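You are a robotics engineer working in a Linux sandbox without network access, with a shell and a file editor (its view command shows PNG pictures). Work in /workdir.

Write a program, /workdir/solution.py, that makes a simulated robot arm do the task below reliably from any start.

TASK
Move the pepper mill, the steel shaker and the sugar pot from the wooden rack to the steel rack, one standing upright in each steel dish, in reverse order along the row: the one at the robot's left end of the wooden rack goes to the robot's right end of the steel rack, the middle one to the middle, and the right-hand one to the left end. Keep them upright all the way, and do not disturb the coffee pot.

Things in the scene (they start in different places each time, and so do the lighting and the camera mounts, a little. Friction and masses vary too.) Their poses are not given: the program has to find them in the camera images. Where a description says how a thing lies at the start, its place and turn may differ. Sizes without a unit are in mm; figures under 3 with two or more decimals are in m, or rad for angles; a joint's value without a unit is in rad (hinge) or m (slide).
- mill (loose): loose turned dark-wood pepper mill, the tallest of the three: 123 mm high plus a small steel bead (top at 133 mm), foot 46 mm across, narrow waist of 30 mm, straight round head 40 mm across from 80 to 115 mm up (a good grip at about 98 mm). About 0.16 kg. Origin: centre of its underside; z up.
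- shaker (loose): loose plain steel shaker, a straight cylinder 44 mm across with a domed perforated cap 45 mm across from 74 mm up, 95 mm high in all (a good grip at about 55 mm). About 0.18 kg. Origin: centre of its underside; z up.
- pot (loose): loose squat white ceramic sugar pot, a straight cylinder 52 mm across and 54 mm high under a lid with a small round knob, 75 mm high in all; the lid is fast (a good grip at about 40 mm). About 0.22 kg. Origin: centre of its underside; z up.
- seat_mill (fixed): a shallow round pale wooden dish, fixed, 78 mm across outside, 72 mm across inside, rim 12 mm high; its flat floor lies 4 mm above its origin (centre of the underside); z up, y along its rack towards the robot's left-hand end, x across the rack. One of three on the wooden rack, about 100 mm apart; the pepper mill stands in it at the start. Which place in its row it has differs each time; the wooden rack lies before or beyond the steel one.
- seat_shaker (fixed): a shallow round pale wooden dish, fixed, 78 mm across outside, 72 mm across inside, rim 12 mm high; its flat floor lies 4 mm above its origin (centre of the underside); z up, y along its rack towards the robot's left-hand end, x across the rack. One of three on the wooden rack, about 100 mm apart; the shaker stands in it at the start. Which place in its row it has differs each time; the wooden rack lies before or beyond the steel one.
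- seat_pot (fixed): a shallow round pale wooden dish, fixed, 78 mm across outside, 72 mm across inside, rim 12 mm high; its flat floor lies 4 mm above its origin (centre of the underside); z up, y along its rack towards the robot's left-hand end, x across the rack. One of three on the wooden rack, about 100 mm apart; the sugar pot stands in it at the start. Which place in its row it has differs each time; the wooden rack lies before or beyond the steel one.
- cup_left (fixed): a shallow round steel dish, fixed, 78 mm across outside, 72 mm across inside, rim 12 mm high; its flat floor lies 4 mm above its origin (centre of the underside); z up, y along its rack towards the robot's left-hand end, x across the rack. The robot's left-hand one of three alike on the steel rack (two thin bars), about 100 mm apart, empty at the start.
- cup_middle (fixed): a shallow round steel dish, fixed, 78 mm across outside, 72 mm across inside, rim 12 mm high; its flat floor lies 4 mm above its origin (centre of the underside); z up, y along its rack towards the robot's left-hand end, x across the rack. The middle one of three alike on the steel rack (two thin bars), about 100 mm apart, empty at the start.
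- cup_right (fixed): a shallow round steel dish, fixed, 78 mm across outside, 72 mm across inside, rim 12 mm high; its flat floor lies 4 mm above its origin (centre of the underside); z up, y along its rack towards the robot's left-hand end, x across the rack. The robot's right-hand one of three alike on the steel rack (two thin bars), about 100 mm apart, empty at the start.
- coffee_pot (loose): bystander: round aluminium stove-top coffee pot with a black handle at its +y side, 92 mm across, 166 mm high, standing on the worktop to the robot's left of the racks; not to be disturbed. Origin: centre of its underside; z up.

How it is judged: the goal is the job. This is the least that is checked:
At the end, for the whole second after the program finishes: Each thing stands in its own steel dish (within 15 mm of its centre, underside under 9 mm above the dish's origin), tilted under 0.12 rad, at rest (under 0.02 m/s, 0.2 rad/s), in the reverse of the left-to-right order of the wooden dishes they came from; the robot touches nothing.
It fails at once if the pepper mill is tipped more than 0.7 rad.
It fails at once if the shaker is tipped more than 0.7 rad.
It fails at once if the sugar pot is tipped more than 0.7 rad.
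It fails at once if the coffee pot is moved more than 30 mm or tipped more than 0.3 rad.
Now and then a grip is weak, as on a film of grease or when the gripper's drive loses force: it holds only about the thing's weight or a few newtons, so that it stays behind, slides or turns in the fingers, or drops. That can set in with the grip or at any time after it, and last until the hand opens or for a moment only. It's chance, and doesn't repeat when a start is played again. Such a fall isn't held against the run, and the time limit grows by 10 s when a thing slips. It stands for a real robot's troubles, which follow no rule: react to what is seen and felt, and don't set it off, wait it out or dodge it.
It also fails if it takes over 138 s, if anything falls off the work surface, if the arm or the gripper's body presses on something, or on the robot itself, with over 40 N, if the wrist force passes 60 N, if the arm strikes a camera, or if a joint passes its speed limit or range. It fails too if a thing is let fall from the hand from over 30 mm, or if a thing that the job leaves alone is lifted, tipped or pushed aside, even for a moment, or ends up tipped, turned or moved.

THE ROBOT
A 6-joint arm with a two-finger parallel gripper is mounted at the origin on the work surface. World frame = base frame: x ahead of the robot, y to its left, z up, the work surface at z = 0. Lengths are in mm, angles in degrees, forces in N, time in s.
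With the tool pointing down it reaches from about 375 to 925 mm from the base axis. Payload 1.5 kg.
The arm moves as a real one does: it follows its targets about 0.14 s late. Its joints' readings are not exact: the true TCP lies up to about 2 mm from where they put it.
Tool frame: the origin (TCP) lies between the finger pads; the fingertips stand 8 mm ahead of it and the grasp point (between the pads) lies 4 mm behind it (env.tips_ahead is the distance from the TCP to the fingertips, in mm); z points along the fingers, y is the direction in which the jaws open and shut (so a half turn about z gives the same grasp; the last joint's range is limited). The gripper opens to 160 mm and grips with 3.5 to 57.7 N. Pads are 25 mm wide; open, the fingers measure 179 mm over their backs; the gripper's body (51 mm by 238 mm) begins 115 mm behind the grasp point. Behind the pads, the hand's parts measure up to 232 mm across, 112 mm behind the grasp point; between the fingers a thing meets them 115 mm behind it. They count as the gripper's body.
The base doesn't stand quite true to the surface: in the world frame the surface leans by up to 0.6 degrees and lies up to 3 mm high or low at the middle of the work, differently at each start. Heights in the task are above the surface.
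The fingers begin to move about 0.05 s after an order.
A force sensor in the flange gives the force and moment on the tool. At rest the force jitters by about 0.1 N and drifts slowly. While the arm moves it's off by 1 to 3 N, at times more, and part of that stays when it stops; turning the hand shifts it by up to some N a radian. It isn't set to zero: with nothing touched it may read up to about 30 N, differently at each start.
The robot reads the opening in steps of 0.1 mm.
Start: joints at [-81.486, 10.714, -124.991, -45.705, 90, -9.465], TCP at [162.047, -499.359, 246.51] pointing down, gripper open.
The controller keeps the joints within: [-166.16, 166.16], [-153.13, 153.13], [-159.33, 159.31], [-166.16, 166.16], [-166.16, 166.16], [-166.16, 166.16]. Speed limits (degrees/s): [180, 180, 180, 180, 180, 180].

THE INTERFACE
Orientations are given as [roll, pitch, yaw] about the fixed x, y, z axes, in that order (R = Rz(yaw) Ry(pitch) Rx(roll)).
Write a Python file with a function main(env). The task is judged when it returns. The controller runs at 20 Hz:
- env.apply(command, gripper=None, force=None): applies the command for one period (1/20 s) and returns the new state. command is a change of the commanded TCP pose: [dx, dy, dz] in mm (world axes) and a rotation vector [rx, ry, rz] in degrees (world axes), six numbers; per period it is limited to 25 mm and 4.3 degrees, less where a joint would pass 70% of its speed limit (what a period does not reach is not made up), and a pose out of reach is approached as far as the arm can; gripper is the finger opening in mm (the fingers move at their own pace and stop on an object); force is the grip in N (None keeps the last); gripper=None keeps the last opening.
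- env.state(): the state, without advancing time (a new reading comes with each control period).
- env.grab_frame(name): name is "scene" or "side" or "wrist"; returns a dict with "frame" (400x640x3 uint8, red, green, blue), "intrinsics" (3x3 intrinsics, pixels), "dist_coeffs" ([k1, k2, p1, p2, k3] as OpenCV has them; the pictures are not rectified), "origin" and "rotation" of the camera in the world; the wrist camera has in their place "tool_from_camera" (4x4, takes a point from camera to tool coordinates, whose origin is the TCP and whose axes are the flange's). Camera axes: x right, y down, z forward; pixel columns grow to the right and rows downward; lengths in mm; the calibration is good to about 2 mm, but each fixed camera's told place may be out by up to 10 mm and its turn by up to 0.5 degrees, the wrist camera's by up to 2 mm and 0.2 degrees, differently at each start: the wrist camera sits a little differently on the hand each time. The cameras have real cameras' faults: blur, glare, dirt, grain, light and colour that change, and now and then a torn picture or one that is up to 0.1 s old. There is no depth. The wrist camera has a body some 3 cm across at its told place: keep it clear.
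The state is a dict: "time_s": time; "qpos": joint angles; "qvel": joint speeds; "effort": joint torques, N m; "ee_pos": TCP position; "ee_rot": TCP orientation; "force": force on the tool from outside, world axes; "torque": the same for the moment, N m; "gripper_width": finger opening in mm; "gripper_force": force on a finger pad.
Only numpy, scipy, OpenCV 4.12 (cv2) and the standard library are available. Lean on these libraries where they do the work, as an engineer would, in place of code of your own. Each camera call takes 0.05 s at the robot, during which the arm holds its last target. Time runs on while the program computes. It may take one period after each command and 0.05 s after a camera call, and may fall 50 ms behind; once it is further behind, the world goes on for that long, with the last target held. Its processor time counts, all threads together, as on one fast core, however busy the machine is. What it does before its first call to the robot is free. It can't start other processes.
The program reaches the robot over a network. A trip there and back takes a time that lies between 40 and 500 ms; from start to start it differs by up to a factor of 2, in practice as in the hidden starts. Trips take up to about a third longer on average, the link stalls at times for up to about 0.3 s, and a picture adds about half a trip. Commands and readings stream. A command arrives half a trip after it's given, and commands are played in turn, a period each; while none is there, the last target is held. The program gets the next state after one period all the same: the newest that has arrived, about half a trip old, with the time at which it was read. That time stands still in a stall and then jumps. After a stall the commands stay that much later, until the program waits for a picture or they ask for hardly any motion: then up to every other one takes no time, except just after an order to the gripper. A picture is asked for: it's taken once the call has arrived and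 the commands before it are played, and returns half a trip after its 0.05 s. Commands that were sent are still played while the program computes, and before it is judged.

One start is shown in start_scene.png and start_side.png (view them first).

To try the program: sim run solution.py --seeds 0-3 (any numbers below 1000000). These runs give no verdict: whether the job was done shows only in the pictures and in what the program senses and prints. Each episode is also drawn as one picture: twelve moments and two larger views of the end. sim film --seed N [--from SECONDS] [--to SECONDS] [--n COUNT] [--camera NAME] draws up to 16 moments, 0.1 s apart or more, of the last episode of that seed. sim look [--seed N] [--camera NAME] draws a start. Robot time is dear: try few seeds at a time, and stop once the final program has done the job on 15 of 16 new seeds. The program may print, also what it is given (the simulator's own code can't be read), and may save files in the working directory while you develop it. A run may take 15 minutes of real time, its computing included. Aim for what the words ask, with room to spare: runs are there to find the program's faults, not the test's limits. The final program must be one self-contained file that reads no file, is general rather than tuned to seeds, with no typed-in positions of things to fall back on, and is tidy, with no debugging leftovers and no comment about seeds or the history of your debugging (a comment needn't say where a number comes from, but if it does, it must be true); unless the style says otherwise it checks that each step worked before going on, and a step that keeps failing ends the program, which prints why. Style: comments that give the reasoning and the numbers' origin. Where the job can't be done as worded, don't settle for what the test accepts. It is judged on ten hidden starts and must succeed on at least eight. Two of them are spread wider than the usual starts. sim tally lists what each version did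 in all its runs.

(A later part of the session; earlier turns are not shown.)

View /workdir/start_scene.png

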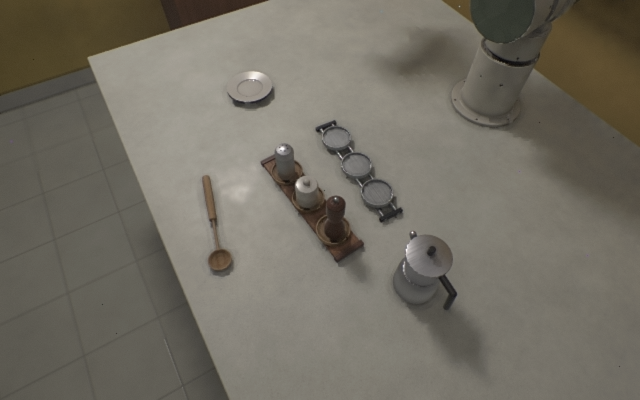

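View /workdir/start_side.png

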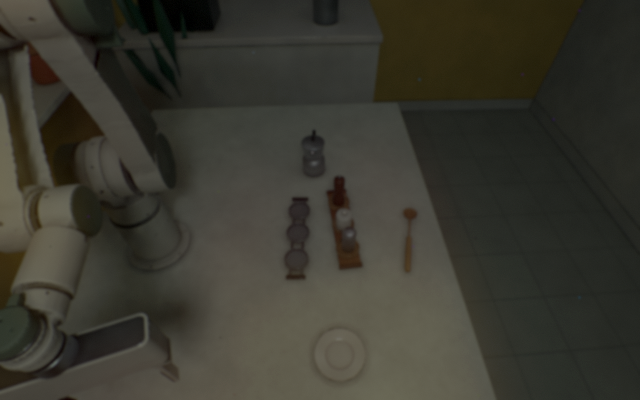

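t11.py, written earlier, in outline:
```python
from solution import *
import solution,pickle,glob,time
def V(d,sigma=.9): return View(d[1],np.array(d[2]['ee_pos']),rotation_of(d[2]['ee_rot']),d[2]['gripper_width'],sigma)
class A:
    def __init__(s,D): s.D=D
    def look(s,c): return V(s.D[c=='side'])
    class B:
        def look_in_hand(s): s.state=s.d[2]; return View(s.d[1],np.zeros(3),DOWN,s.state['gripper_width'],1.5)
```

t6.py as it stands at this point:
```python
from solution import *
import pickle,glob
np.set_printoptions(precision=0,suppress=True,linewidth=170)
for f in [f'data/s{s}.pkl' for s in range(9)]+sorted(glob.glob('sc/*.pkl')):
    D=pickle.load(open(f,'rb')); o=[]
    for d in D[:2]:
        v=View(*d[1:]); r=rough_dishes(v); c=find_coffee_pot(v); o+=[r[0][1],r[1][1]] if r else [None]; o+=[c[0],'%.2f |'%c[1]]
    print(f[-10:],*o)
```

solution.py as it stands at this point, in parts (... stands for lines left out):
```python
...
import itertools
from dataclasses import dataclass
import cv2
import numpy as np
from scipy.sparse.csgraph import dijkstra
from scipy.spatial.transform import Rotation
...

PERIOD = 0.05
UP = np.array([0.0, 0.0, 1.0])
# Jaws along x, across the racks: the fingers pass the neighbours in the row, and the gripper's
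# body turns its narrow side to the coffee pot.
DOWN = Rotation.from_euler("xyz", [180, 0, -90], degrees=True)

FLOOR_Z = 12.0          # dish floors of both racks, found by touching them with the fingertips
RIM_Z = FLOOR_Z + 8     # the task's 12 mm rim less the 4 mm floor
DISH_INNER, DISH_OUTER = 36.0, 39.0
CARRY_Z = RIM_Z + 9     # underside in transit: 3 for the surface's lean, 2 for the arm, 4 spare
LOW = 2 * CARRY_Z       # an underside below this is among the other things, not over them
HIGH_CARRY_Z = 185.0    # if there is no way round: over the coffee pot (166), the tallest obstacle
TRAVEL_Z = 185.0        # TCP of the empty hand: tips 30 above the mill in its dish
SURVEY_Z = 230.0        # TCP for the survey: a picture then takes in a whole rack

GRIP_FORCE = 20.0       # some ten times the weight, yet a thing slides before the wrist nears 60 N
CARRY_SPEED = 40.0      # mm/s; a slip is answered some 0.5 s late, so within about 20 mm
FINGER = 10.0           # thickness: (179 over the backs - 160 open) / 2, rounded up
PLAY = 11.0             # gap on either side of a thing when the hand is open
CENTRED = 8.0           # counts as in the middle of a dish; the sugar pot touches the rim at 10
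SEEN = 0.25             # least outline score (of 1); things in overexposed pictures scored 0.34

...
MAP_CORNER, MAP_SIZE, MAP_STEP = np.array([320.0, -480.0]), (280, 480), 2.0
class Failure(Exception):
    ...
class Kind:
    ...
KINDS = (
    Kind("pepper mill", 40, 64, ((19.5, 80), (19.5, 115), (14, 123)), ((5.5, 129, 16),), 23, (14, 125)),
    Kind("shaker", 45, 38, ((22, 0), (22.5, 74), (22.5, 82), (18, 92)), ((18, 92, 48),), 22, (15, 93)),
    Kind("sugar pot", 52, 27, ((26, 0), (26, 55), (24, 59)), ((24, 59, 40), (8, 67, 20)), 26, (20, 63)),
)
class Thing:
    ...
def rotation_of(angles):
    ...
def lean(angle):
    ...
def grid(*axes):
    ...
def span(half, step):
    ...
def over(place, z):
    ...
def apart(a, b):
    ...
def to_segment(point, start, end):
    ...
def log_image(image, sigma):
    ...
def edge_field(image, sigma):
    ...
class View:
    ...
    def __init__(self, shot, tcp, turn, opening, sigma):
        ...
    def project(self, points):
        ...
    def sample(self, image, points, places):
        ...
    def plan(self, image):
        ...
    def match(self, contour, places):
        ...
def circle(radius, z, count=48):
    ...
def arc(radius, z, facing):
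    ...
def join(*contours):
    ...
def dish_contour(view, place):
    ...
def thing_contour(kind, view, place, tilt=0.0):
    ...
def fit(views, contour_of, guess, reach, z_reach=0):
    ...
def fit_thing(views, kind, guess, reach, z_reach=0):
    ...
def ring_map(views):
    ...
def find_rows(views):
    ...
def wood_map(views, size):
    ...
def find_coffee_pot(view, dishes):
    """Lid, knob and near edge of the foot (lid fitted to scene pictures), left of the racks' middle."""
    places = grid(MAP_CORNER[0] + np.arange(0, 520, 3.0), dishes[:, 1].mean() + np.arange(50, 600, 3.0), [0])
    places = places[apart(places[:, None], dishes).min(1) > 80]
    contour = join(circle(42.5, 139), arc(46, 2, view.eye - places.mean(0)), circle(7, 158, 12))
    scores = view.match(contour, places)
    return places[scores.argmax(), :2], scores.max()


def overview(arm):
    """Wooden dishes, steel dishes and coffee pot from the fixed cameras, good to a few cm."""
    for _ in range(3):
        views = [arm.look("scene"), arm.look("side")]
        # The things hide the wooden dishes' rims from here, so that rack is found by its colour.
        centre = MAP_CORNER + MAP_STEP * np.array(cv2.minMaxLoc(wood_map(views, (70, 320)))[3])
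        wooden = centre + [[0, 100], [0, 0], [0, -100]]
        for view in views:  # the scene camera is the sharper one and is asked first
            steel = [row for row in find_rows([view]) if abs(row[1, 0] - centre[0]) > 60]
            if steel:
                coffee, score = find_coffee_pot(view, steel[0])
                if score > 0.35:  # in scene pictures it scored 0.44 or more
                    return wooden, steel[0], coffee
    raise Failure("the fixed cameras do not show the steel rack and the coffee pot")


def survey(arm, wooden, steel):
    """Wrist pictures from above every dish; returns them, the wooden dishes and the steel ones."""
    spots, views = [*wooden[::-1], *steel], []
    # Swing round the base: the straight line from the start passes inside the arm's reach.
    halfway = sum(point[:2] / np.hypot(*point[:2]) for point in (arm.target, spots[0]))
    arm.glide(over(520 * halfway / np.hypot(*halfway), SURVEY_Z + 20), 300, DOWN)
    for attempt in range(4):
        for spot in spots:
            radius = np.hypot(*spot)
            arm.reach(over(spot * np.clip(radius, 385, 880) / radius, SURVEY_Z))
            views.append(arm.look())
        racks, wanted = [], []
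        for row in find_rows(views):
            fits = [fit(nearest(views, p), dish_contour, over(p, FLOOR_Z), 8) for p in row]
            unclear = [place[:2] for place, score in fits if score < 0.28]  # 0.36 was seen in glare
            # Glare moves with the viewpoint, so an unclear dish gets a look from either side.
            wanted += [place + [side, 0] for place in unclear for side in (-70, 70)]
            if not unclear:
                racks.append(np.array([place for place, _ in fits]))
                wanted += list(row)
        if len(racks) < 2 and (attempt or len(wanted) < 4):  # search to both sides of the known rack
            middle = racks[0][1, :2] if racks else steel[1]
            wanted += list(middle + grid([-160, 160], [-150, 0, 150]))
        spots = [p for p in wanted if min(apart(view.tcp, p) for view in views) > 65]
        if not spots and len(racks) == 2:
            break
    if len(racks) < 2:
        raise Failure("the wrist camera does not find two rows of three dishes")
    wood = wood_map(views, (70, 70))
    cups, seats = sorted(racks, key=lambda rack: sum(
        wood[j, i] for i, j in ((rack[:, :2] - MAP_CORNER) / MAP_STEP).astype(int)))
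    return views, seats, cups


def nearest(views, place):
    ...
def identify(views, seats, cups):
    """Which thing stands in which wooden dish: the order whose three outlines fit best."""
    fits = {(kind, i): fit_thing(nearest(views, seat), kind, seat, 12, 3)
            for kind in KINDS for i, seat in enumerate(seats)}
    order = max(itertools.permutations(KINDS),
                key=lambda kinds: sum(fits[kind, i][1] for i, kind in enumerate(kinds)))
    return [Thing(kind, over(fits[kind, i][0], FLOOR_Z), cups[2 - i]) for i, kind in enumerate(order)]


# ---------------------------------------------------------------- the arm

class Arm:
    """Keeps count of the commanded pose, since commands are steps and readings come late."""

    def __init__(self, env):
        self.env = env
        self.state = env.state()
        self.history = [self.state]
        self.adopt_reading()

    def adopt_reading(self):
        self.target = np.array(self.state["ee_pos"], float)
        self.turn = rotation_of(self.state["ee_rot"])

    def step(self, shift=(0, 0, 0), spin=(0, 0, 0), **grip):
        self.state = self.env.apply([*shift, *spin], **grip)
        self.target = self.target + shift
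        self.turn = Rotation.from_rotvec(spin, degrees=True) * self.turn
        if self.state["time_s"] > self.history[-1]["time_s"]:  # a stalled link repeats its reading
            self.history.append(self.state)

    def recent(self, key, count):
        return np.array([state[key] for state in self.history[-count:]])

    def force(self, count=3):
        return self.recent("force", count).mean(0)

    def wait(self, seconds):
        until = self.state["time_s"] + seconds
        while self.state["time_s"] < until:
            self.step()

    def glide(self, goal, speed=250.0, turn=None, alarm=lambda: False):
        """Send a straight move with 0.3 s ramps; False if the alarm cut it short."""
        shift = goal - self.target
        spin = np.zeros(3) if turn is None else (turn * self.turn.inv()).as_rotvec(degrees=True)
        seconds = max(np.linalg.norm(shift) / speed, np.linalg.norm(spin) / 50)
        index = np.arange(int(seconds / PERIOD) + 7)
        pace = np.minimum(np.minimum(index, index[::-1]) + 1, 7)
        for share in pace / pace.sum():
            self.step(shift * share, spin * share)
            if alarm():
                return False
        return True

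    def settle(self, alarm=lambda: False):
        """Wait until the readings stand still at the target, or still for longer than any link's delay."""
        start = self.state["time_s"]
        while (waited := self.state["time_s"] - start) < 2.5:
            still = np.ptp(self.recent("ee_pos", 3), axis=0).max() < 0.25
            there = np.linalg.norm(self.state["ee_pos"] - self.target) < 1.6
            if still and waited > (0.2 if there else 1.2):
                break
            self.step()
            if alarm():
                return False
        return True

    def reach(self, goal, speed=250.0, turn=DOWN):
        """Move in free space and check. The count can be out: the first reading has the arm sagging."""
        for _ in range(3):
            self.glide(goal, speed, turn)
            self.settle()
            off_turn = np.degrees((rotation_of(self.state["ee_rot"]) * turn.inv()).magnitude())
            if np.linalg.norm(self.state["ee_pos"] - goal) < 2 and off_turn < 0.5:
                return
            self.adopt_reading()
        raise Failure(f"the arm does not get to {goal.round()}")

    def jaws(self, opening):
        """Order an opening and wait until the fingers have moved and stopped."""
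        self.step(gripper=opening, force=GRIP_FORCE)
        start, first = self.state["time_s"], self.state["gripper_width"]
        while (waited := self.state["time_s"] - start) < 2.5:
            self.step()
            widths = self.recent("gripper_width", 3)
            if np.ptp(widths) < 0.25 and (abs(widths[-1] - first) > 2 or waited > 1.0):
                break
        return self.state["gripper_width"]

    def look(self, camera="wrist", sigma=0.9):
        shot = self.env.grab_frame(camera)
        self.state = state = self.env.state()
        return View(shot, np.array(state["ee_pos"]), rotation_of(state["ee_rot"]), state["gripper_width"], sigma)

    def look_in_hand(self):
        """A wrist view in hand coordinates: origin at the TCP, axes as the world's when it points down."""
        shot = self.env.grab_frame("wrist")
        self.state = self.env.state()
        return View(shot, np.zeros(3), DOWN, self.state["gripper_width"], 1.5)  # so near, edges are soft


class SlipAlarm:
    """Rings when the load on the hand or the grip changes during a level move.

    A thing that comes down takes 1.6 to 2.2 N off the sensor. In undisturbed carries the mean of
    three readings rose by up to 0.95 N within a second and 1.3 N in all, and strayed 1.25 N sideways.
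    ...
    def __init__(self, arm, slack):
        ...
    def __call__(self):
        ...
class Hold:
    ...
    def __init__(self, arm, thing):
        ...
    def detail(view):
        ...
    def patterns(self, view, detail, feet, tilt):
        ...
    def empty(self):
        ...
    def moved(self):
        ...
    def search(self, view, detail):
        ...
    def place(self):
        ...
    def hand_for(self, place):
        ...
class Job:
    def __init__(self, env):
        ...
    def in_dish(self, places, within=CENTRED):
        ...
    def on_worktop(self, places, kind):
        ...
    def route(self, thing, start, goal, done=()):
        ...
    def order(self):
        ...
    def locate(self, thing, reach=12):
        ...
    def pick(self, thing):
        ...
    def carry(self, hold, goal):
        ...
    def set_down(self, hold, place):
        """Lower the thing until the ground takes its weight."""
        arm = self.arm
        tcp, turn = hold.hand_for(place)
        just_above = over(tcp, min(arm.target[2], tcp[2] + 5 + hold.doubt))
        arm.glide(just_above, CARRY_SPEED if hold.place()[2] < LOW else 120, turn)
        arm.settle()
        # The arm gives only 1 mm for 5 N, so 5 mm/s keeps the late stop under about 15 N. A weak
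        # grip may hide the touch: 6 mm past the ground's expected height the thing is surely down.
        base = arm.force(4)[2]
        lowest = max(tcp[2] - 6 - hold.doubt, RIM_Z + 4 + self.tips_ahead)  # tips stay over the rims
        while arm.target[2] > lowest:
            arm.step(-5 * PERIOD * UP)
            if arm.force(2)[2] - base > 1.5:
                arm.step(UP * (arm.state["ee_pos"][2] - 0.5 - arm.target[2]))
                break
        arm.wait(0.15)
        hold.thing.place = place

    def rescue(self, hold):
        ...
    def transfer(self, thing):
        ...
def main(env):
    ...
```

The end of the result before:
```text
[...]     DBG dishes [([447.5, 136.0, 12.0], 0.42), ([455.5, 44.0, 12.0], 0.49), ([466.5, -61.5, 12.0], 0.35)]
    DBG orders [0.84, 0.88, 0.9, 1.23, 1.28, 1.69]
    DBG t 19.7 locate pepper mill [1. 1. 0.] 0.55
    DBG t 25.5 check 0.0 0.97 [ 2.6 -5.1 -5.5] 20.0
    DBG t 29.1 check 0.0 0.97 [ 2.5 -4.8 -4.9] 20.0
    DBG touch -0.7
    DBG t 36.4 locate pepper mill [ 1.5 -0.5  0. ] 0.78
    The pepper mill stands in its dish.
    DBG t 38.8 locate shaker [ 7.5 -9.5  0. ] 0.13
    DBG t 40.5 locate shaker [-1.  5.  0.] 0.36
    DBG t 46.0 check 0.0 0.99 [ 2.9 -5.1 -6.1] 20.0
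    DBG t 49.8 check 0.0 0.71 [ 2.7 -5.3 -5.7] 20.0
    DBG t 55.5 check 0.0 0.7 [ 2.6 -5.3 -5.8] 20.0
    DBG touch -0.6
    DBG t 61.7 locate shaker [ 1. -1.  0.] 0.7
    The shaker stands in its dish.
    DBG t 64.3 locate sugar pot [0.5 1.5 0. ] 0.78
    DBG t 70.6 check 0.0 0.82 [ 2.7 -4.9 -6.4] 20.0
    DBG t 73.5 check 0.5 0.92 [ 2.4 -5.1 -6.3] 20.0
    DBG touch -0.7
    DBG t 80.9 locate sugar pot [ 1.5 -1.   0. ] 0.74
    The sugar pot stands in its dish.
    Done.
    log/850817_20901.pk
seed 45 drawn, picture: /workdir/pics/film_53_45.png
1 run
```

```bash
cd /workdir; sim run solution.py --seeds 100-107 | grep -v "printed:"
```

```text
seed 100: ran (86.47 s, 0.53 s of it while the program computed)
  peaks (forces smoothed over 0.04 s; joint_speed as a share of its limit): {'wrist_N': 12.19, 'joint_speed': 0.29}
    The sugar pot stands in its dish.
    The shaker stands in its dish.
    The pepper mill stands in its dish.
    Done.
seed 101: ran (76.12 s, 0.67 s of it while the program computed)
  peaks (forces smoothed over 0.04 s; joint_speed as a share of its limit): {'wrist_N': 13.36, 'joint_speed': 0.29}
    The sugar pot stands in its dish.
    The shaker stands in its dish.
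    The pepper mill stands in its dish.
    Done.
seed 102: ran (81.9 s, 0.66 s of it while the program computed)
  peaks (forces smoothed over 0.04 s; joint_speed as a share of its limit): {'wrist_N': 10.35, 'joint_speed': 0.3}
    The shaker stands in its dish.
    The pepper mill stands in its dish.
    The sugar pot stands in its dish.
    Done.
seed 103: ran (88.37 s, 0.58 s of it while the program computed)
  peaks (forces smoothed over 0.04 s; joint_speed as a share of its limit): {'wrist_N': 19.6, 'joint_speed': 0.34}
    The shaker stands in its dish.
    The sugar pot stands in its dish.
    The pepper mill stands in its dish.
    Done.
seed 104: ran (79.85 s, 2.49 s of it while the program computed)
  peaks (forces smoothed over 0.04 s; joint_speed as a share of its limit): {'wrist_N': 8.62, 'joint_speed': 0.28}
    The pepper mill stands in its dish.
    The sugar pot stands in its dish.
    The shaker stands in its dish.
    Done.
seed 105: ran (83.49 s, 0.63 s of it while the program computed)
  peaks (forces smoothed over 0.04 s; joint_speed as a share of its limit): {'wrist_N': 10.1, 'joint_speed': 0.28}
    The sugar pot stands in its dish.
    The pepper mill stands in its dish.
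    The shaker stands in its dish.
    Done.
seed 106: ran (97.01 s, 0.63 s of it while the program computed)
  peaks (forces smoothed over 0.04 s; joint_speed as a share of its limit): {'wrist_N': 23.72, 'joint_speed': 0.31}
    The pepper mill stands in its dish.
    The shaker stands in its dish.
    The sugar pot stands in its dish.
    Done.
seed 107: ran (79.33 s, 0.57 s of it while the program computed)
  peaks (forces smoothed over 0.04 s; joint_speed as a share of its limit): {'wrist_N': 9.04, 'joint_speed': 0.3}
    The shaker stands in its dish.
    The pepper mill stands in its dish.
    The sugar pot stands in its dish.
    Done.
seed 100 drawn, picture: /workdir/pics/film_61_100.png
seed 101 drawn, picture: /workdir/pics/film_61_101.png
seed 102 drawn, picture: /workdir/pics/film_61_102.png
seed 103 drawn, picture: /workdir/pics/film_61_103.png
seed 104 drawn, picture: /workdir/pics/film_61_104.png
seed 105 drawn, picture: /workdir/pics/film_61_105.png
seed 106 drawn, picture: /workdir/pics/film_61_106.png
seed 107 drawn, picture: /workdir/pics/film_61_107.png
8 run
```

```bash
cd /workdir; cat > ends.py <<'E'
import sys,cv2,numpy as np
T=[]
for f in sys.argv[1:]:
    im=cv2.imread(f); a=cv2.resize(im[20:200,40:260],(440,360),interpolation=cv2.INTER_CUBIC); b=cv2.resize(im[470:650,940:1160],(440,360),interpolation=cv2.INTER_CUBIC)
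    t=np.hstack([a,b]); t=np.clip(t*1.5,0,255).astype(np.uint8); cv2.putText(t,f[-7:-4],(5,20),0,.7,(0,255,255),2); T.append(t)
cv2.imwrite('m0.png',np.vstack([np.hstack(T[i:i+2]) for i in range(0,len(T),2)]))
T=[]
for f in sys.argv[1:]:
    im=cv2.imread(f); T.append(np.hstack([im[675:1005,150:500],im[780:1110,750:1100]]))
cv2.imwrite('m1.png',np.clip(np.vstack([np.hstack(T[i:i+2]) for i in range(0,len(T),2)])*1.4,0,255).astype(np.uint8))
E
python3 ends.py pics/film_61_10?.png
```

View /workdir/m0.png

View /workdir/m1.png

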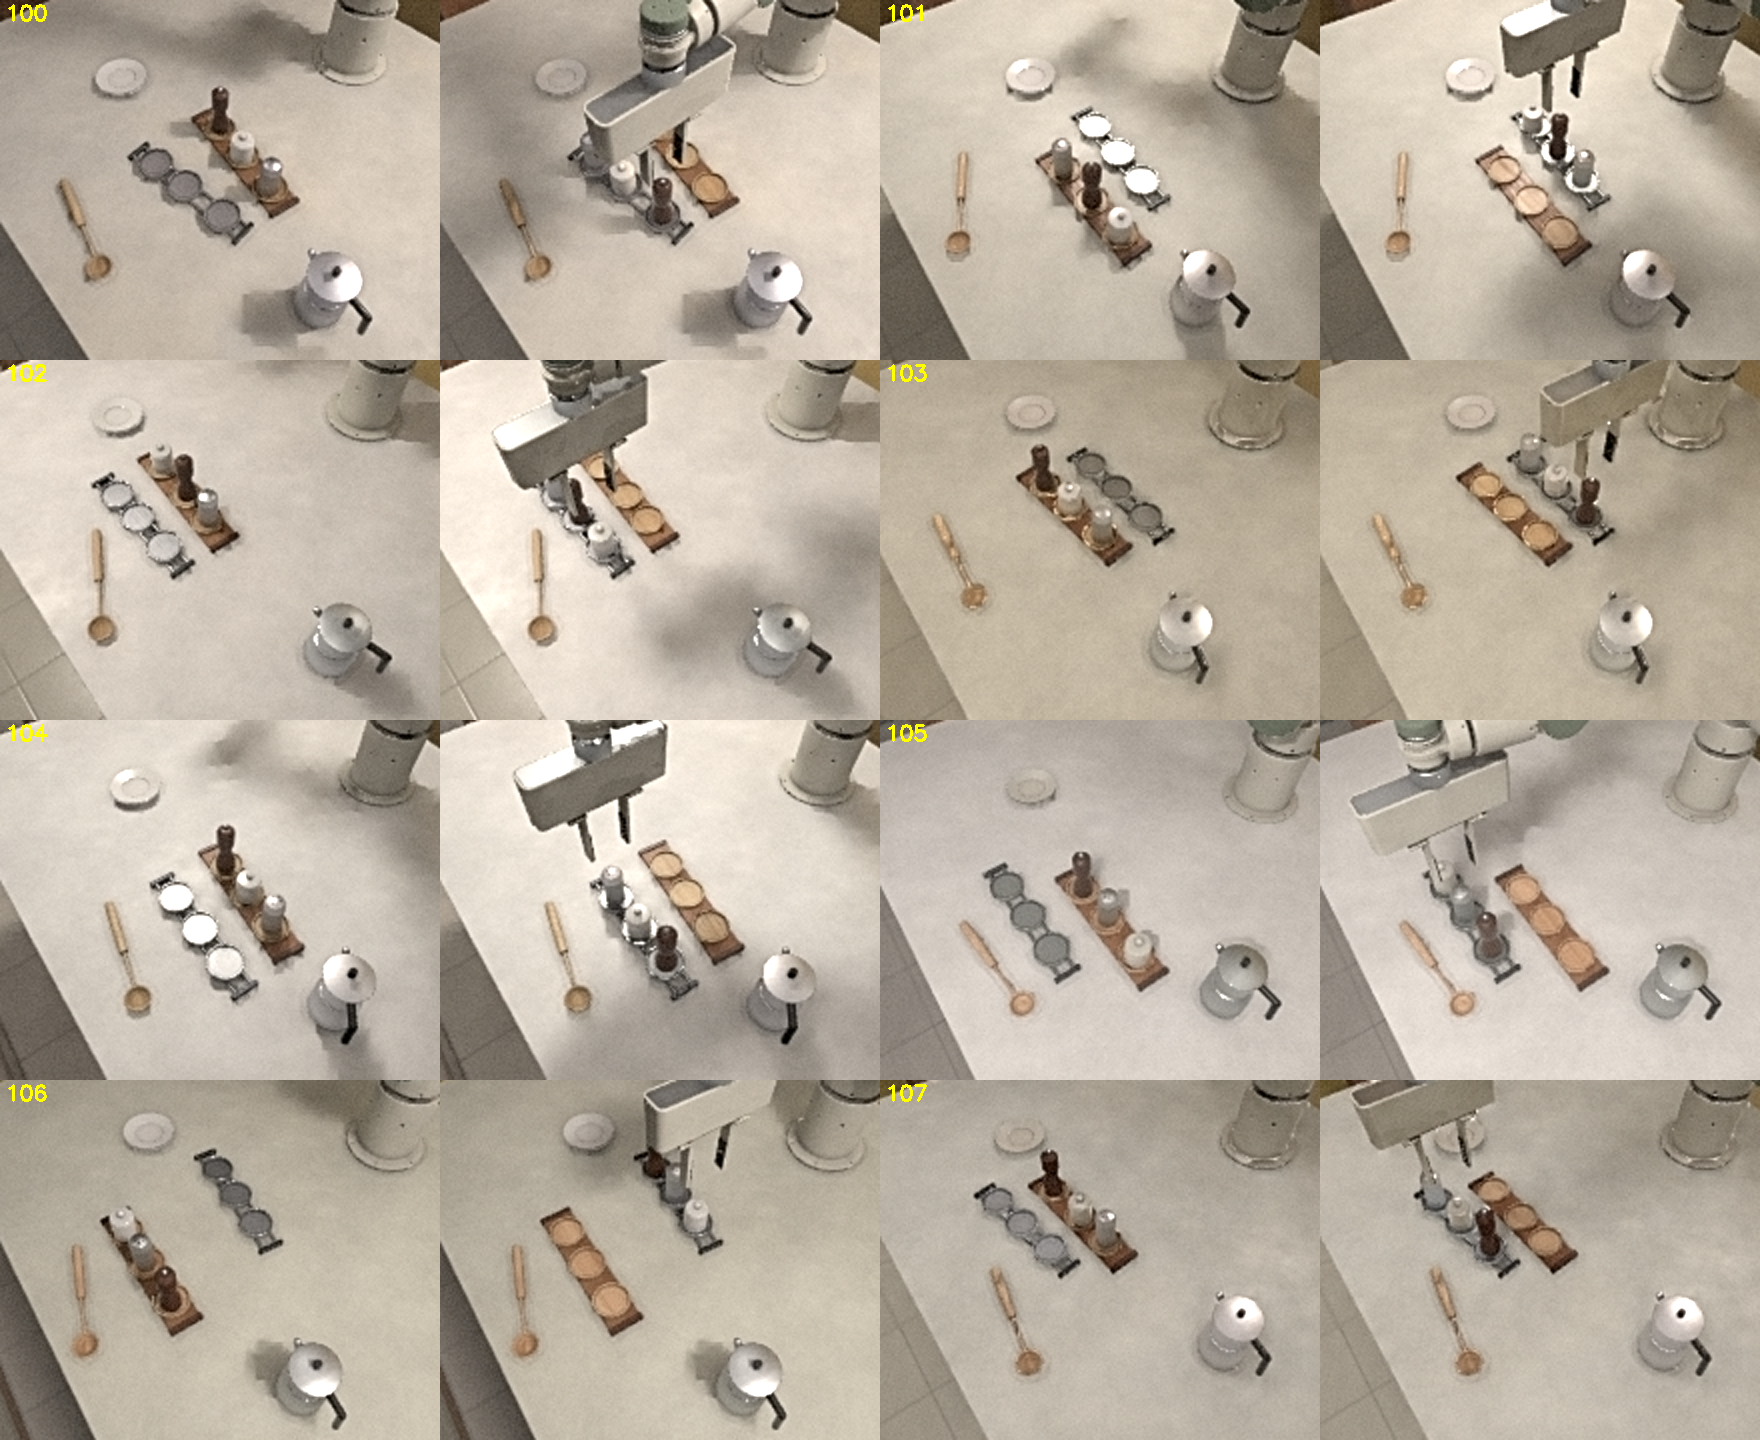

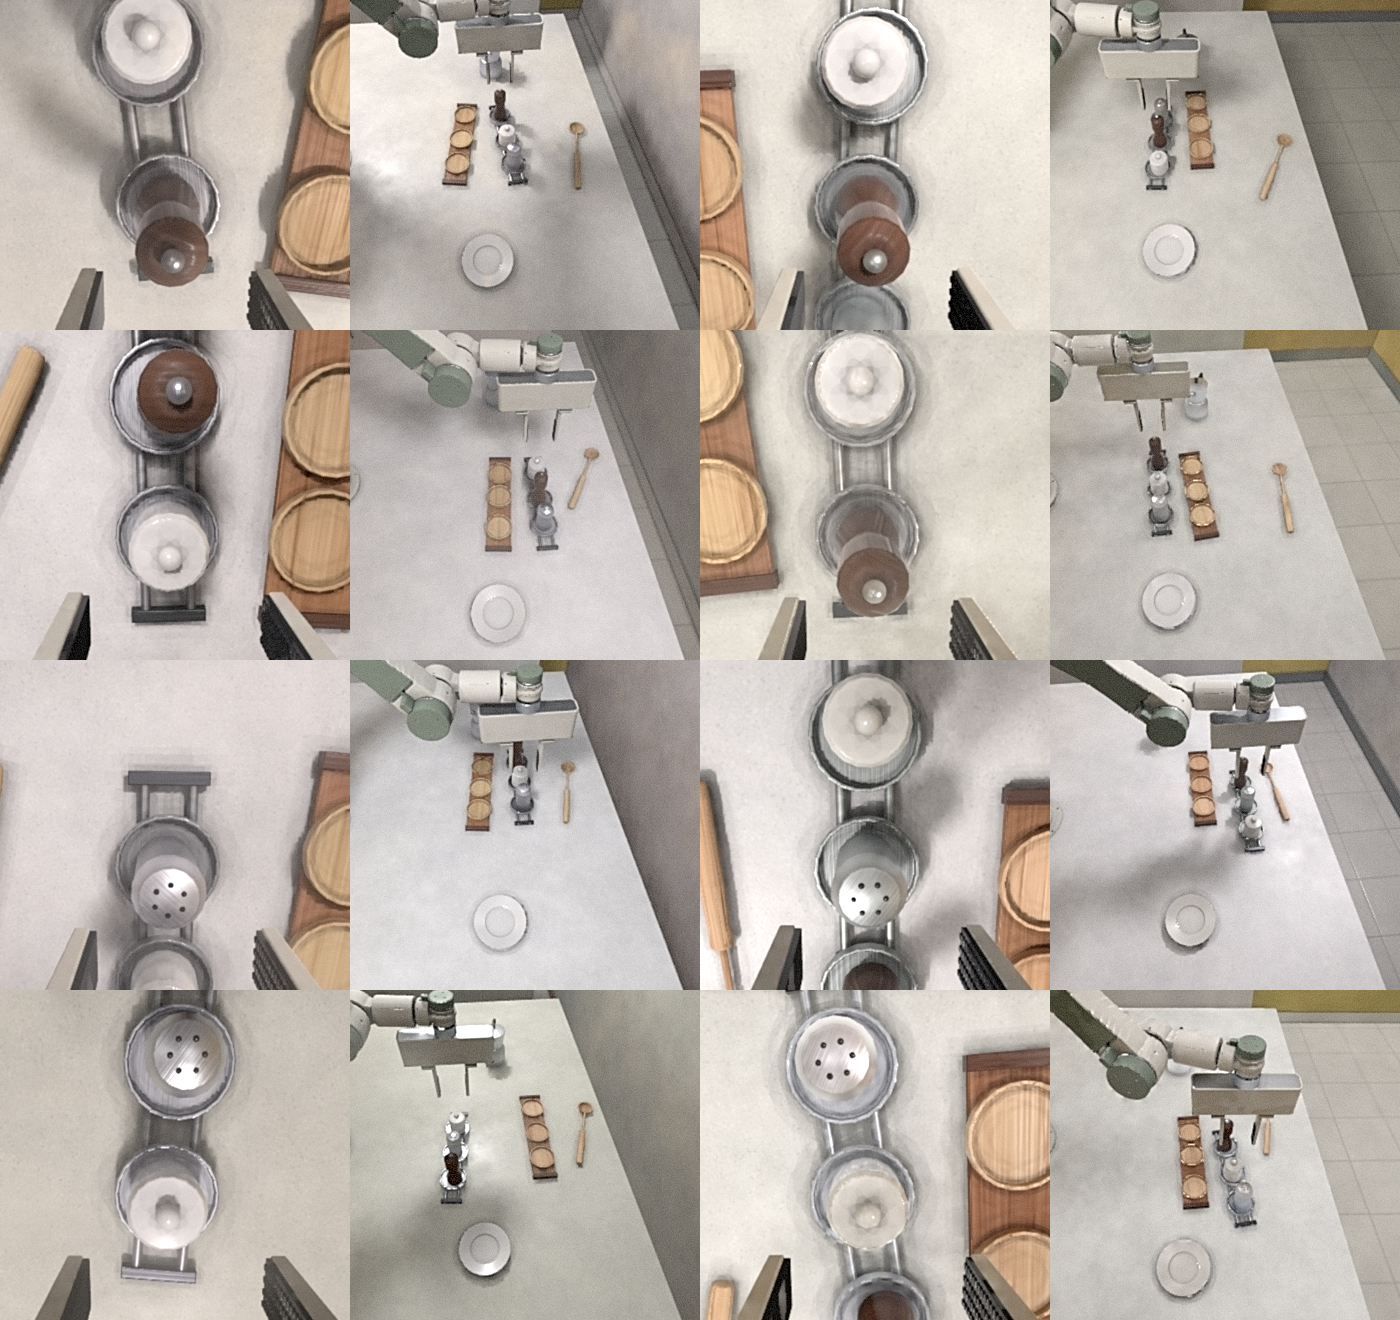

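```bash
cd /workdir; sim run dev.py --seeds 106 | grep -e touch -e alarm -e peaks -e log/ -e dishes; python3 -c "
import pickle,glob,os,numpy as np
L,D=pickle.load(open(max(glob.glob('log/*.pk'),key=os.path.getmtime),'rb'))
F=np.array([s['force'] for c,g,s in L]); b=np.median(F,0)
for (c,g,s) in L:
  if np.linalg.norm(s['force']-b)>8 and s['time_s']>8: print(round(s['time_s'],2),np.round(c[:3],2),g,s['ee_pos'].round(1),(s['force']-b).round(1))
" | head -60
```

```text
  peaks (forces smoothed over 0.04 s; joint_speed as a share of its limit): {'wrist_N': 23.75, 'joint_speed': 0.32}
    DBG dishes [([443.5, 32.0, 12.0], 0.79), ([435.0, -62.5, 12.0], 0.77), ([429.5, -153.0, 12.0], 0.69)]
    DBG dishes [([704.0, 96.5, 12.0], 0.58), ([703.0, -9.5, 12.0], 0.59), ([702.0, -106.0, 12.0], 0.66)]
    DBG touch -1.7
    DBG touch -0.5
    log/831748_21100.pk
49.9 [0 0 0] 62.0 [ 429.6 -153.4   81. ] [-2.5  0.8  9.2]
49.95 [0 0 0] None [ 429.8 -153.5   81. ] [-2.9  0.8 10.8]
50.0 [0 0 0] None [ 430.  -153.6   80.9] [-3.   1.3 11.8]
50.05 [0 0 0] None [ 430.2 -153.8   80.9] [-3.6  1.5 13.2]
50.1 [0 0 0] None [ 430.4 -153.9   80.9] [-3.8  1.6 14.7]
50.15 [0 0 0] None [ 430.6 -154.    80.9] [-4.5  1.6 16.3]
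50.2 [0 0 0] None [ 430.8 -154.2   80.9] [-4.5  1.8 17.7]
50.25 [0 0 0] None [ 430.9 -154.3   80.8] [-5.   1.6 18.7]
50.3 [0 0 0] None [ 431.  -154.3   80.8] [-4.9  1.7 19. ]
74.04 [0 0 0] None [434.7 -62.6  56.3] [-2.4  0.8  8.8]
74.09 [0 0 0] None [434.9 -62.7  56.3] [-2.9  0.9 10.4]
74.14 [0 0 0] 67.0 [435.2 -62.8  56.3] [-3.1  0.8 12.1]
74.19 [0 0 0] None [435.4 -62.9  56.3] [-3.6  0.8 13.7]
74.24 [0 0 0] None [435.6 -63.   56.2] [-3.8  1.  15.3]
74.29 [0 0 0] None [435.8 -63.1  56.2] [-4.1  1.2 17.2]
74.34 [0 0 0] None [436.  -63.2  56.2] [-4.4  1.5 18.5]
74.39 [0 0 0] None [436.2 -63.2  56.2] [-4.8  1.7 21. ]
74.44 [0 0 0] None [436.1 -63.2  56.3] [-0.2 -0.1 10. ]
98.54 [0 0 0] None [443.4  32.3  46.6] [-2.5  0.5  8.6]
98.59 [0 0 0] None [443.6  32.2  46.6] [-3.1  0.3 11.1]
98.64 [0 0 0] None [443.9  32.2  46.6] [-3.6  0.3 12.8]
98.69 [0 0 0] 74.0 [444.1  32.2  46.6] [-4.2  0.2 14.9]
98.74 [0 0 0] None [444.3  32.1  46.6] [-4.5  0.3 17.2]
98.79 [0 0 0] None [444.5  32.1  46.6] [-5.3  0.7 19.4]
98.84 [0 0 0] None [444.7  32.1  46.6] [-5.7  0.7 21.1]
98.89 [0 0 0] None [445.   32.   46.6] [-6.3  0.8 23.2]
98.94 [0 0 0] None [445.1  32.   46.5] [-6.5  0.9 25. ]
98.99 [0 0 0] None [445.   32.   46.6] [-2.4  0.3 14.7]
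```

```bash
cd /workdir; python3 -c "
import pickle,numpy as np
L,D=pickle.load(open('log/831748_21100.pk','rb'))
F=np.array([s['force'] for c,g,s in L]); b=np.median(F,0); p=np.array([162.047,-499.359,246.51])
for (c,g,s) in L:
  p=p+c[:3]
  if 96.3<s['time_s']<99.2 : print(round(s['time_s'],2),p.round(1),g,s['ee_pos'].round(1),(s['force']-b).round(1))
"
```

```text
96.34 [442.7  32.3  52.2] None [441.7  32.5  53.5] [-0.1 -0.1 -0.6]
96.39 [442.7  32.3  52.2] None [441.9  32.5  52.7] [-0.1  0.2 -0.6]
96.44 [442.7  32.3  52.2] None [442.1  32.4  52.2] [-0. -0. -1.]
96.49 [442.7  32.3  52.2] None [442.2  32.4  52. ] [ 0.2 -0.1 -1. ]
96.54 [442.7  32.3  52.2] None [442.4  32.4  52.1] [ 0.2  0.1 -1. ]
96.59 [442.7  32.3  52.2] None [442.6  32.4  52.2] [ 0.1  0.1 -0.8]
96.64 [442.7  32.3  52.2] None [442.6  32.4  52.3] [ 0.2 -0.  -0.8]
96.69 [442.7  32.3  52.2] None [442.6  32.4  52.2] [-0.1 -0.2 -1. ]
96.74 [442.7  32.3  52. ] None [442.7  32.4  52.3] [-0.  -0.1 -1.1]
96.79 [442.7  32.3  51.7] None [442.6  32.4  52.3] [ 0.1 -0.3 -0.8]
96.84 [442.7  32.3  51.5] None [442.6  32.4  52.2] [-0.1 -0.  -0.9]
96.89 [442.7  32.3  51.2] None [442.7  32.4  52.3] [ 0.1 -0.1 -1.1]
96.94 [442.7  32.3  51. ] None [442.6  32.4  52.3] [-0.1 -0.1 -1. ]
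96.99 [442.7  32.3  50.7] None [442.6  32.4  52.2] [-0.2 -0.2 -1.2]
97.04 [442.7  32.3  50.5] None [442.6  32.4  52.3] [ 0.1 -0.1 -0.9]
97.09 [442.7  32.3  50.2] None [442.6  32.4  52.3] [ 0.1 -0.1 -1.1]
97.14 [442.7  32.3  50. ] None [442.6  32.4  52.2] [-0.1 -0.1 -1. ]
97.19 [442.7  32.3  49.7] None [442.7  32.4  52.3] [ 0.  -0.2 -1. ]
97.24 [442.7  32.3  49.5] None [442.8  32.4  52.3] [-0.3 -0.2 -0.9]
97.29 [442.7  32.3  49.2] None [443.   32.4  52.3] [ 0.  -0.  -0.6]
97.34 [442.7  32.3  49. ] None [443.   32.3  52. ] [-0.   0.1 -0.9]
97.39 [442.7  32.3  48.7] None [442.8  32.4  51.7] [ 0.2  0.1 -0.8]
97.44 [442.7  32.3  48.5] None [442.8  32.4  51.4] [-0.1  0.3 -1. ]
97.49 [442.7  32.3  48.2] None [442.7  32.4  51. ] [-0.3  0.3 -1. ]
97.54 [442.7  32.3  48. ] None [442.7  32.4  50.8] [-0.4  0.2 -1.1]
97.59 [442.7  32.3  47.7] None [442.7  32.4  50.5] [-0.1  0.1 -1. ]
97.64 [442.7  32.3  47.5] None [442.7  32.4  50.2] [ 0.   0.3 -0.9]
97.69 [442.7  32.3  47.2] None [442.7  32.4  50. ] [-0.2  0.4 -1.1]
97.74 [442.7  32.3  47. ] None [442.7  32.4  49.7] [-0.   0.2 -1.2]
97.79 [442.7  32.3  46.7] None [442.7  32.4  49.5] [-0.1  0.2 -1. ]
97.84 [442.7  32.3  46.5] None [442.7  32.4  49.2] [-0.4  0.4 -1.3]
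97.89 [442.7  32.3  46.2] None [442.7  32.4  49. ] [-0.2  0.2 -1.2]
97.94 [442.7  32.3  46. ] None [442.7  32.4  48.7] [-0.3  0.3 -1.3]
97.99 [442.7  32.3  45.7] None [442.7  32.4  48.5] [-0.3  0.2 -1.2]
98.04 [442.7  32.3  45.5] None [442.7  32.4  48.2] [-0.6  0.1 -0.9]
98.09 [442.7  32.3  45.2] None [442.7  32.4  48. ] [-0.   0.3 -1. ]
98.14 [442.7  32.3  45. ] None [442.7  32.4  47.7] [-0.3  0.5 -0.9]
98.19 [442.7  32.3  44.7] None [442.7  32.4  47.5] [-0.   0.4 -1. ]
98.24 [442.7  32.3  44.5] None [442.7  32.4  47.2] [-0.1  0.2 -0.8]
98.29 [442.7  32.3  44.2] None [442.7  32.4  47. ] [ 0.1 -0.1 -0.9]
98.34 [442.7  32.3  44. ] None [442.7  32.4  46.7] [-0.1  0.4 -0.9]
98.39 [442.7  32.3  43.7] None [442.8  32.4  46.6] [-0.5  0.4  1.5]
98.44 [442.7  32.3  43.5] None [443.   32.3  46.6] [-1.2  0.5  3.6]
98.49 [442.7  32.3  46.2] None [443.2  32.3  46.6] [-1.9  0.6  5.7]
98.54 [442.7  32.3  46.2] None [443.4  32.3  46.6] [-2.5  0.5  8.6]
98.59 [442.7  32.3  46.2] None [443.6  32.2  46.6] [-3.1  0.3 11.1]
98.64 [442.7  32.3  46.2] None [443.9  32.2  46.6] [-3.6  0.3 12.8]
98.69 [442.7  32.3  46.2] 74.0 [444.1  32.2  46.6] [-4.2  0.2 14.9]
98.74 [442.7  32.3  46.2] None [444.3  32.1  46.6] [-4.5  0.3 17.2]
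98.79 [442.7  32.3  46.2] None [444.5  32.1  46.6] [-5.3  0.7 19.4]
98.84 [442.7  32.3  46.2] None [444.7  32.1  46.6] [-5.7  0.7 21.1]
98.89 [442.7  32.3  46.2] None [445.   32.   46.6] [-6.3  0.8 23.2]
98.94 [442.7  32.3  46.2] None [445.1  32.   46.5] [-6.5  0.9 25. ]
98.99 [442.7  32.3  46.2] None [445.   32.   46.6] [-2.4  0.3 14.7]
99.04 [442.7  32.3  46.2] None [444.9  32.   46.7] [ 1.2 -0.1  4.1]
99.09 [442.7  32.3  46.2] None [444.3  32.1  46.7] [0.8 0.1 2.6]
99.14 [442.7  32.3  46.2] None [444.   32.2  46.6] [ 0.7 -0.1  1.6]
99.19 [442.7  32.3  46.2] None [443.2  32.3  46.1] [0.  0.  0.5]
```

```bash
cd /workdir; python3 - <<'E'
s=open('sol_dbg.py').read()
def R(a,b):
    global s
    assert s.count(a)==1,a; s=s.replace(a,b)
R("""        # The arm gives only 1 mm for 5 N, so 5 mm/s keeps the late stop under about 15 N. A weak
        # grip may hide the touch: 6 mm past the ground's expected height the thing is surely down.
""","""        # The arm gives only 1 mm for 5 to 9 N and stops some 0.5 s late, so 3.5 mm/s presses with
        # about 16 N. A weak grip may hide the touch: 6 mm past the expected height, the thing is down.
""")
R("-5 * PERIOD","-3.5 * PERIOD")
R("# some ten times the weight, yet a thing slides before the wrist nears 60 N","# some ten times the weight")
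R("# TCP for the survey: a picture then takes in a whole rack","# TCP for the survey: well over the coffee pot, two or three dishes a picture")
R("# dish floors of both racks, found by touching them with the fingertips","# dish floors of both racks, to a mm or so; found by touch with the fingertips")
R("0.36 was seen in glare","real ones scored 0.35 in glare")
R("rose by up to 0.95 N within a second and 1.3 N in all, and strayed 1.25 N sideways.","rose by up to 0.95 N against the last 1.5 s and 1.3 N in all, and strayed\n    1.25 N sideways.")
R('"""Move in free space and check. The count can be out: the first reading has the arm sagging."""','"""Move in free space and check; the first reading can put the count out by several mm."""')
R("""    places = grid(MAP_CORNER[0] + np.arange(0, 520, 3.0), dishes[:, 1].mean() + np.arange(50, 600, 3.0), [0])
""","""    places = grid(MAP_CORNER[0] + np.arange(0, 520, 3.0), np.arange(dishes[:, 1].mean(), 600, 3.0), [0])
""")
R("    scores = view.match(contour, places)\n    return places","    # In parts, since cv2.remap takes at most 32767 rows.\n    scores = np.concatenate([view.match(contour, part) for part in np.array_split(places, 4)])\n    return places")
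R("    for _ in range(3):\n        views = [arm.look(\"scene\")","    for needed in (0.38, 0.32, 0.26):  # the coffee pot's score; less will do if new pictures don't help\n        views = [arm.look(\"scene\")")
R("                if score > 0.35:  # in scene pictures it scored 0.44 or more","                if score > needed:")
open('sol_dbg.py','w').write(s)
E
sed '/print("DBG/d' sol_dbg.py > solution.py; ./mkdev.sh; cat > t17.py <<'E'
from t11 import *
o=[]
for f in [f'data/s{s}.pkl' for s in range(9)]+sorted(glob.glob('sc/*.pkl'))+glob.glob('log/*.pk'):
    D=pickle.load(open(f,'rb')); D=D[1] if isinstance(D,tuple) else D
    w,s,c=overview(A(D)); c2,sc=find_coffee_pot(V(D[1]),s); print(w[1],s[1].round(),c.round(),round(find_coffee_pot(V(D[0]),s)[1],2),round(apart(c,c2)),end=' ; ')
E
python3 t17.py; echo; awk 'length>112' solution.py; grep -n -i -e dbg -e seed solution.py; python3 -m py_compile solution.py
```

```text
[468.  60.] [622. 108.] [500. 385.] 0.68 13 ; [646. -26.] [508.  26.] [530. 347.] 0.73 18 ; [482.   8.] [676.  66.] [560. 318.] 0.66 11 ; [584.  88.] [460.  64.] [605. 327.] 0.79 15 ; [ 490. -112.] [696. -76.] [470. 376.] 0.63 7 ; [702. -58.] [500.  56.] [524. 340.] 0.71 12 ; [550. -20.] [662.  42.] [536. 329.] 0.67 16 ; [564. 114.] [432. 102.] [491. 371.] 0.73 3 ; [426. 162.] [644.  70.] [554. 321.] 0.78 15 ; [ 566. -116.] [694. -26.] [542. 341.] 0.58 11 ; [546.  42.] [692.  -4.] [590. 359.] 0.82 15 ; [492. -36.] [686.  48.] [581. 384.] 0.7 12 ; [ 670. -118.] [ 426. -102.] [560. 378.] 0.76 7 ; [464. -18.] [ 586. -122.] [521. 385.] 0.79 6 ; [616.  16.] [500.  80.] [584. 373.] 0.73 15 ; [538. -26.] [704. -30.] [518. 328.] 0.74 13 ; [668.  76.] [518.  94.] [518. 342.] 0.56 25 ; [ 642. -184.] [478. -40.] [551. 366.] 0.7 12 ; [428. -68.] [672. 114.] [599. 372.] 0.73 12 ; [464. -86.] [634. -52.] [509. 374.] 0.67 15 ; [608. -46.] [462. -80.] [593. 370.] 0.77 114 ; [ 530. -118.] [692.  54.] [566. 364.] 0.62 12 ; [422. -86.] [664. -28.] [479. 398.] 0.74 13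 ; [ 432. -122.] [618. -98.] [488. 321.] 0.71 9 ; [638.  80.] [512.  22.] [581. 357.] 0.66 4 ; [638.  20.] [466.   8.] [563. 416.] 0.7 25 ; [632. -40.] [530. -68.] [551. 392.] 0.75 15 ; [672.  22.] [514.  46.] [566. 364.] 0.65 9 ; [548.  74.] [412.  72.] [554. 324.] 0.79 12 ; [622.  66.] [426. -48.] [506. 338.] 0.73 17 ; [ 548. -180.] [436. -10.] [557. 337.] 0.75 18 ; [552.  46.] [438. 102.] [584. 353.] 0.79 9 ; [500.  -4.] [ 698. -120.] [533. 389.] 0.8 12 ; [702.  -2.] [444. -64.] [590. 378.] 0.77 22 ; [466. 134.] [702.   4.] [545. 377.] 0.74 6 ; [564. 114.] [432. 102.] [491. 371.] 0.73 3 ; [702. -58.] [500.  56.] [524. 340.] 0.71 12 ; [550. -20.] [662.  42.] [536. 329.] 0.67 16 ; [522. 152.] [688.  14.] [608. 370.] 0.81 6 ; [426. 162.] [644.  70.] [554. 321.] 0.78 15 ; [458.  40.] [616.  54.] [557. 404.] 0.6 9 ; [462. -26.] [642. 116.] [599. 380.] 0.73 24 ; [ 490. -112.] [696. -76.] [470. 376.] 0.63 7 ; [458.  40.] [616.  54.] [557. 404.] 0.6 9 ; [ 492. -176.] [ 624. -124.] [506. 359.] 0.66 21 ; [492.  34.] [680. -16.] [548. 349.] 0.61 16 ; [602.  68.] [470.  68.] [512. 392.] 0.66 11 ; [468.  78.] [638. 144.] [521. 354.] 0.71 21 ; 
        return View(shot, np.array(state["ee_pos"]), rotation_of(state["ee_rot"]), state["gripper_width"], sigma)
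```

```bash
cd /workdir; python3 - <<'E'
s=open('sol_dbg.py').read()
a='''        return View(shot, np.array(state["ee_pos"]), rotation_of(state["ee_rot"]), state["gripper_width"], sigma)'''
s=s.replace(a,'''        tcp, turn = np.array(state["ee_pos"]), rotation_of(state["ee_rot"])
        return View(shot, tcp, turn, state["gripper_width"], sigma)''')
open('sol_dbg.py','w').write(s)
E
sed '/print("DBG/d' sol_dbg.py > solution.py; ./mkdev.sh; sim run solution.py --seeds 200-207 | grep -v -e "printed:" -e "stands in"; python3 ends.py pics/film_*_20?.png
```

View /workdir/m0.png

```text
seed 200: ran (78.58 s, 1.71 s of it while the program computed)
  peaks (forces smoothed over 0.04 s; joint_speed as a share of its limit): {'wrist_N': 8.04, 'joint_speed': 0.3}
    Done.
seed 201: ran (92.39 s, 1.42 s of it while the program computed)
  peaks (forces smoothed over 0.04 s; joint_speed as a share of its limit): {'wrist_N': 8.19, 'joint_speed': 0.31}
    The sugar pot has slipped at [677.  -1.  21.].
    Done.
seed 202: ran (75.73 s, 0.6 s of it while the program computed)
  peaks (forces smoothed over 0.04 s; joint_speed as a share of its limit): {'wrist_N': 7.6, 'joint_speed': 0.3}
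    Done.
seed 203: ran (80.97 s, 0.57 s of it while the program computed)
  peaks (forces smoothed over 0.04 s; joint_speed as a share of its limit): {'wrist_N': 8.24, 'joint_speed': 0.32}
    Done.
seed 204: ran (88.46 s, 2.51 s of it while the program computed)
  peaks (forces smoothed over 0.04 s; joint_speed as a share of its limit): {'wrist_N': 7.75, 'joint_speed': 0.3}
    The shaker has slipped at [ 641. -206.   23.].
    Done.
seed 205: ran (85.85 s, 0.59 s of it while the program computed)
  peaks (forces smoothed over 0.04 s; joint_speed as a share of its limit): {'wrist_N': 9.68, 'joint_speed': 0.29}
    Done.
seed 206: ran (81.43 s, 0.57 s of it while the program computed)
  peaks (forces smoothed over 0.04 s; joint_speed as a share of its limit): {'wrist_N': 6.67, 'joint_speed': 0.29}
    Done.
seed 207: ran (81.38 s, 0.69 s of it while the program computed)
  peaks (forces smoothed over 0.04 s; joint_speed as a share of its limit): {'wrist_N': 5.77, 'joint_speed': 0.28}
    Done.
seed 200 drawn, picture: /workdir/pics/film_70_200.png
seed 201 drawn, picture: /workdir/pics/film_70_201.png
seed 202 drawn, picture: /workdir/pics/film_70_202.png
seed 203 drawn, picture: /workdir/pics/film_70_203.png
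seed 204 drawn, picture: /workdir/pics/film_70_204.png
seed 205 drawn, picture: /workdir/pics/film_70_205.png
seed 206 drawn, picture: /workdir/pics/film_70_206.png
seed 207 drawn, picture: /workdir/pics/film_70_207.png
8 run
```

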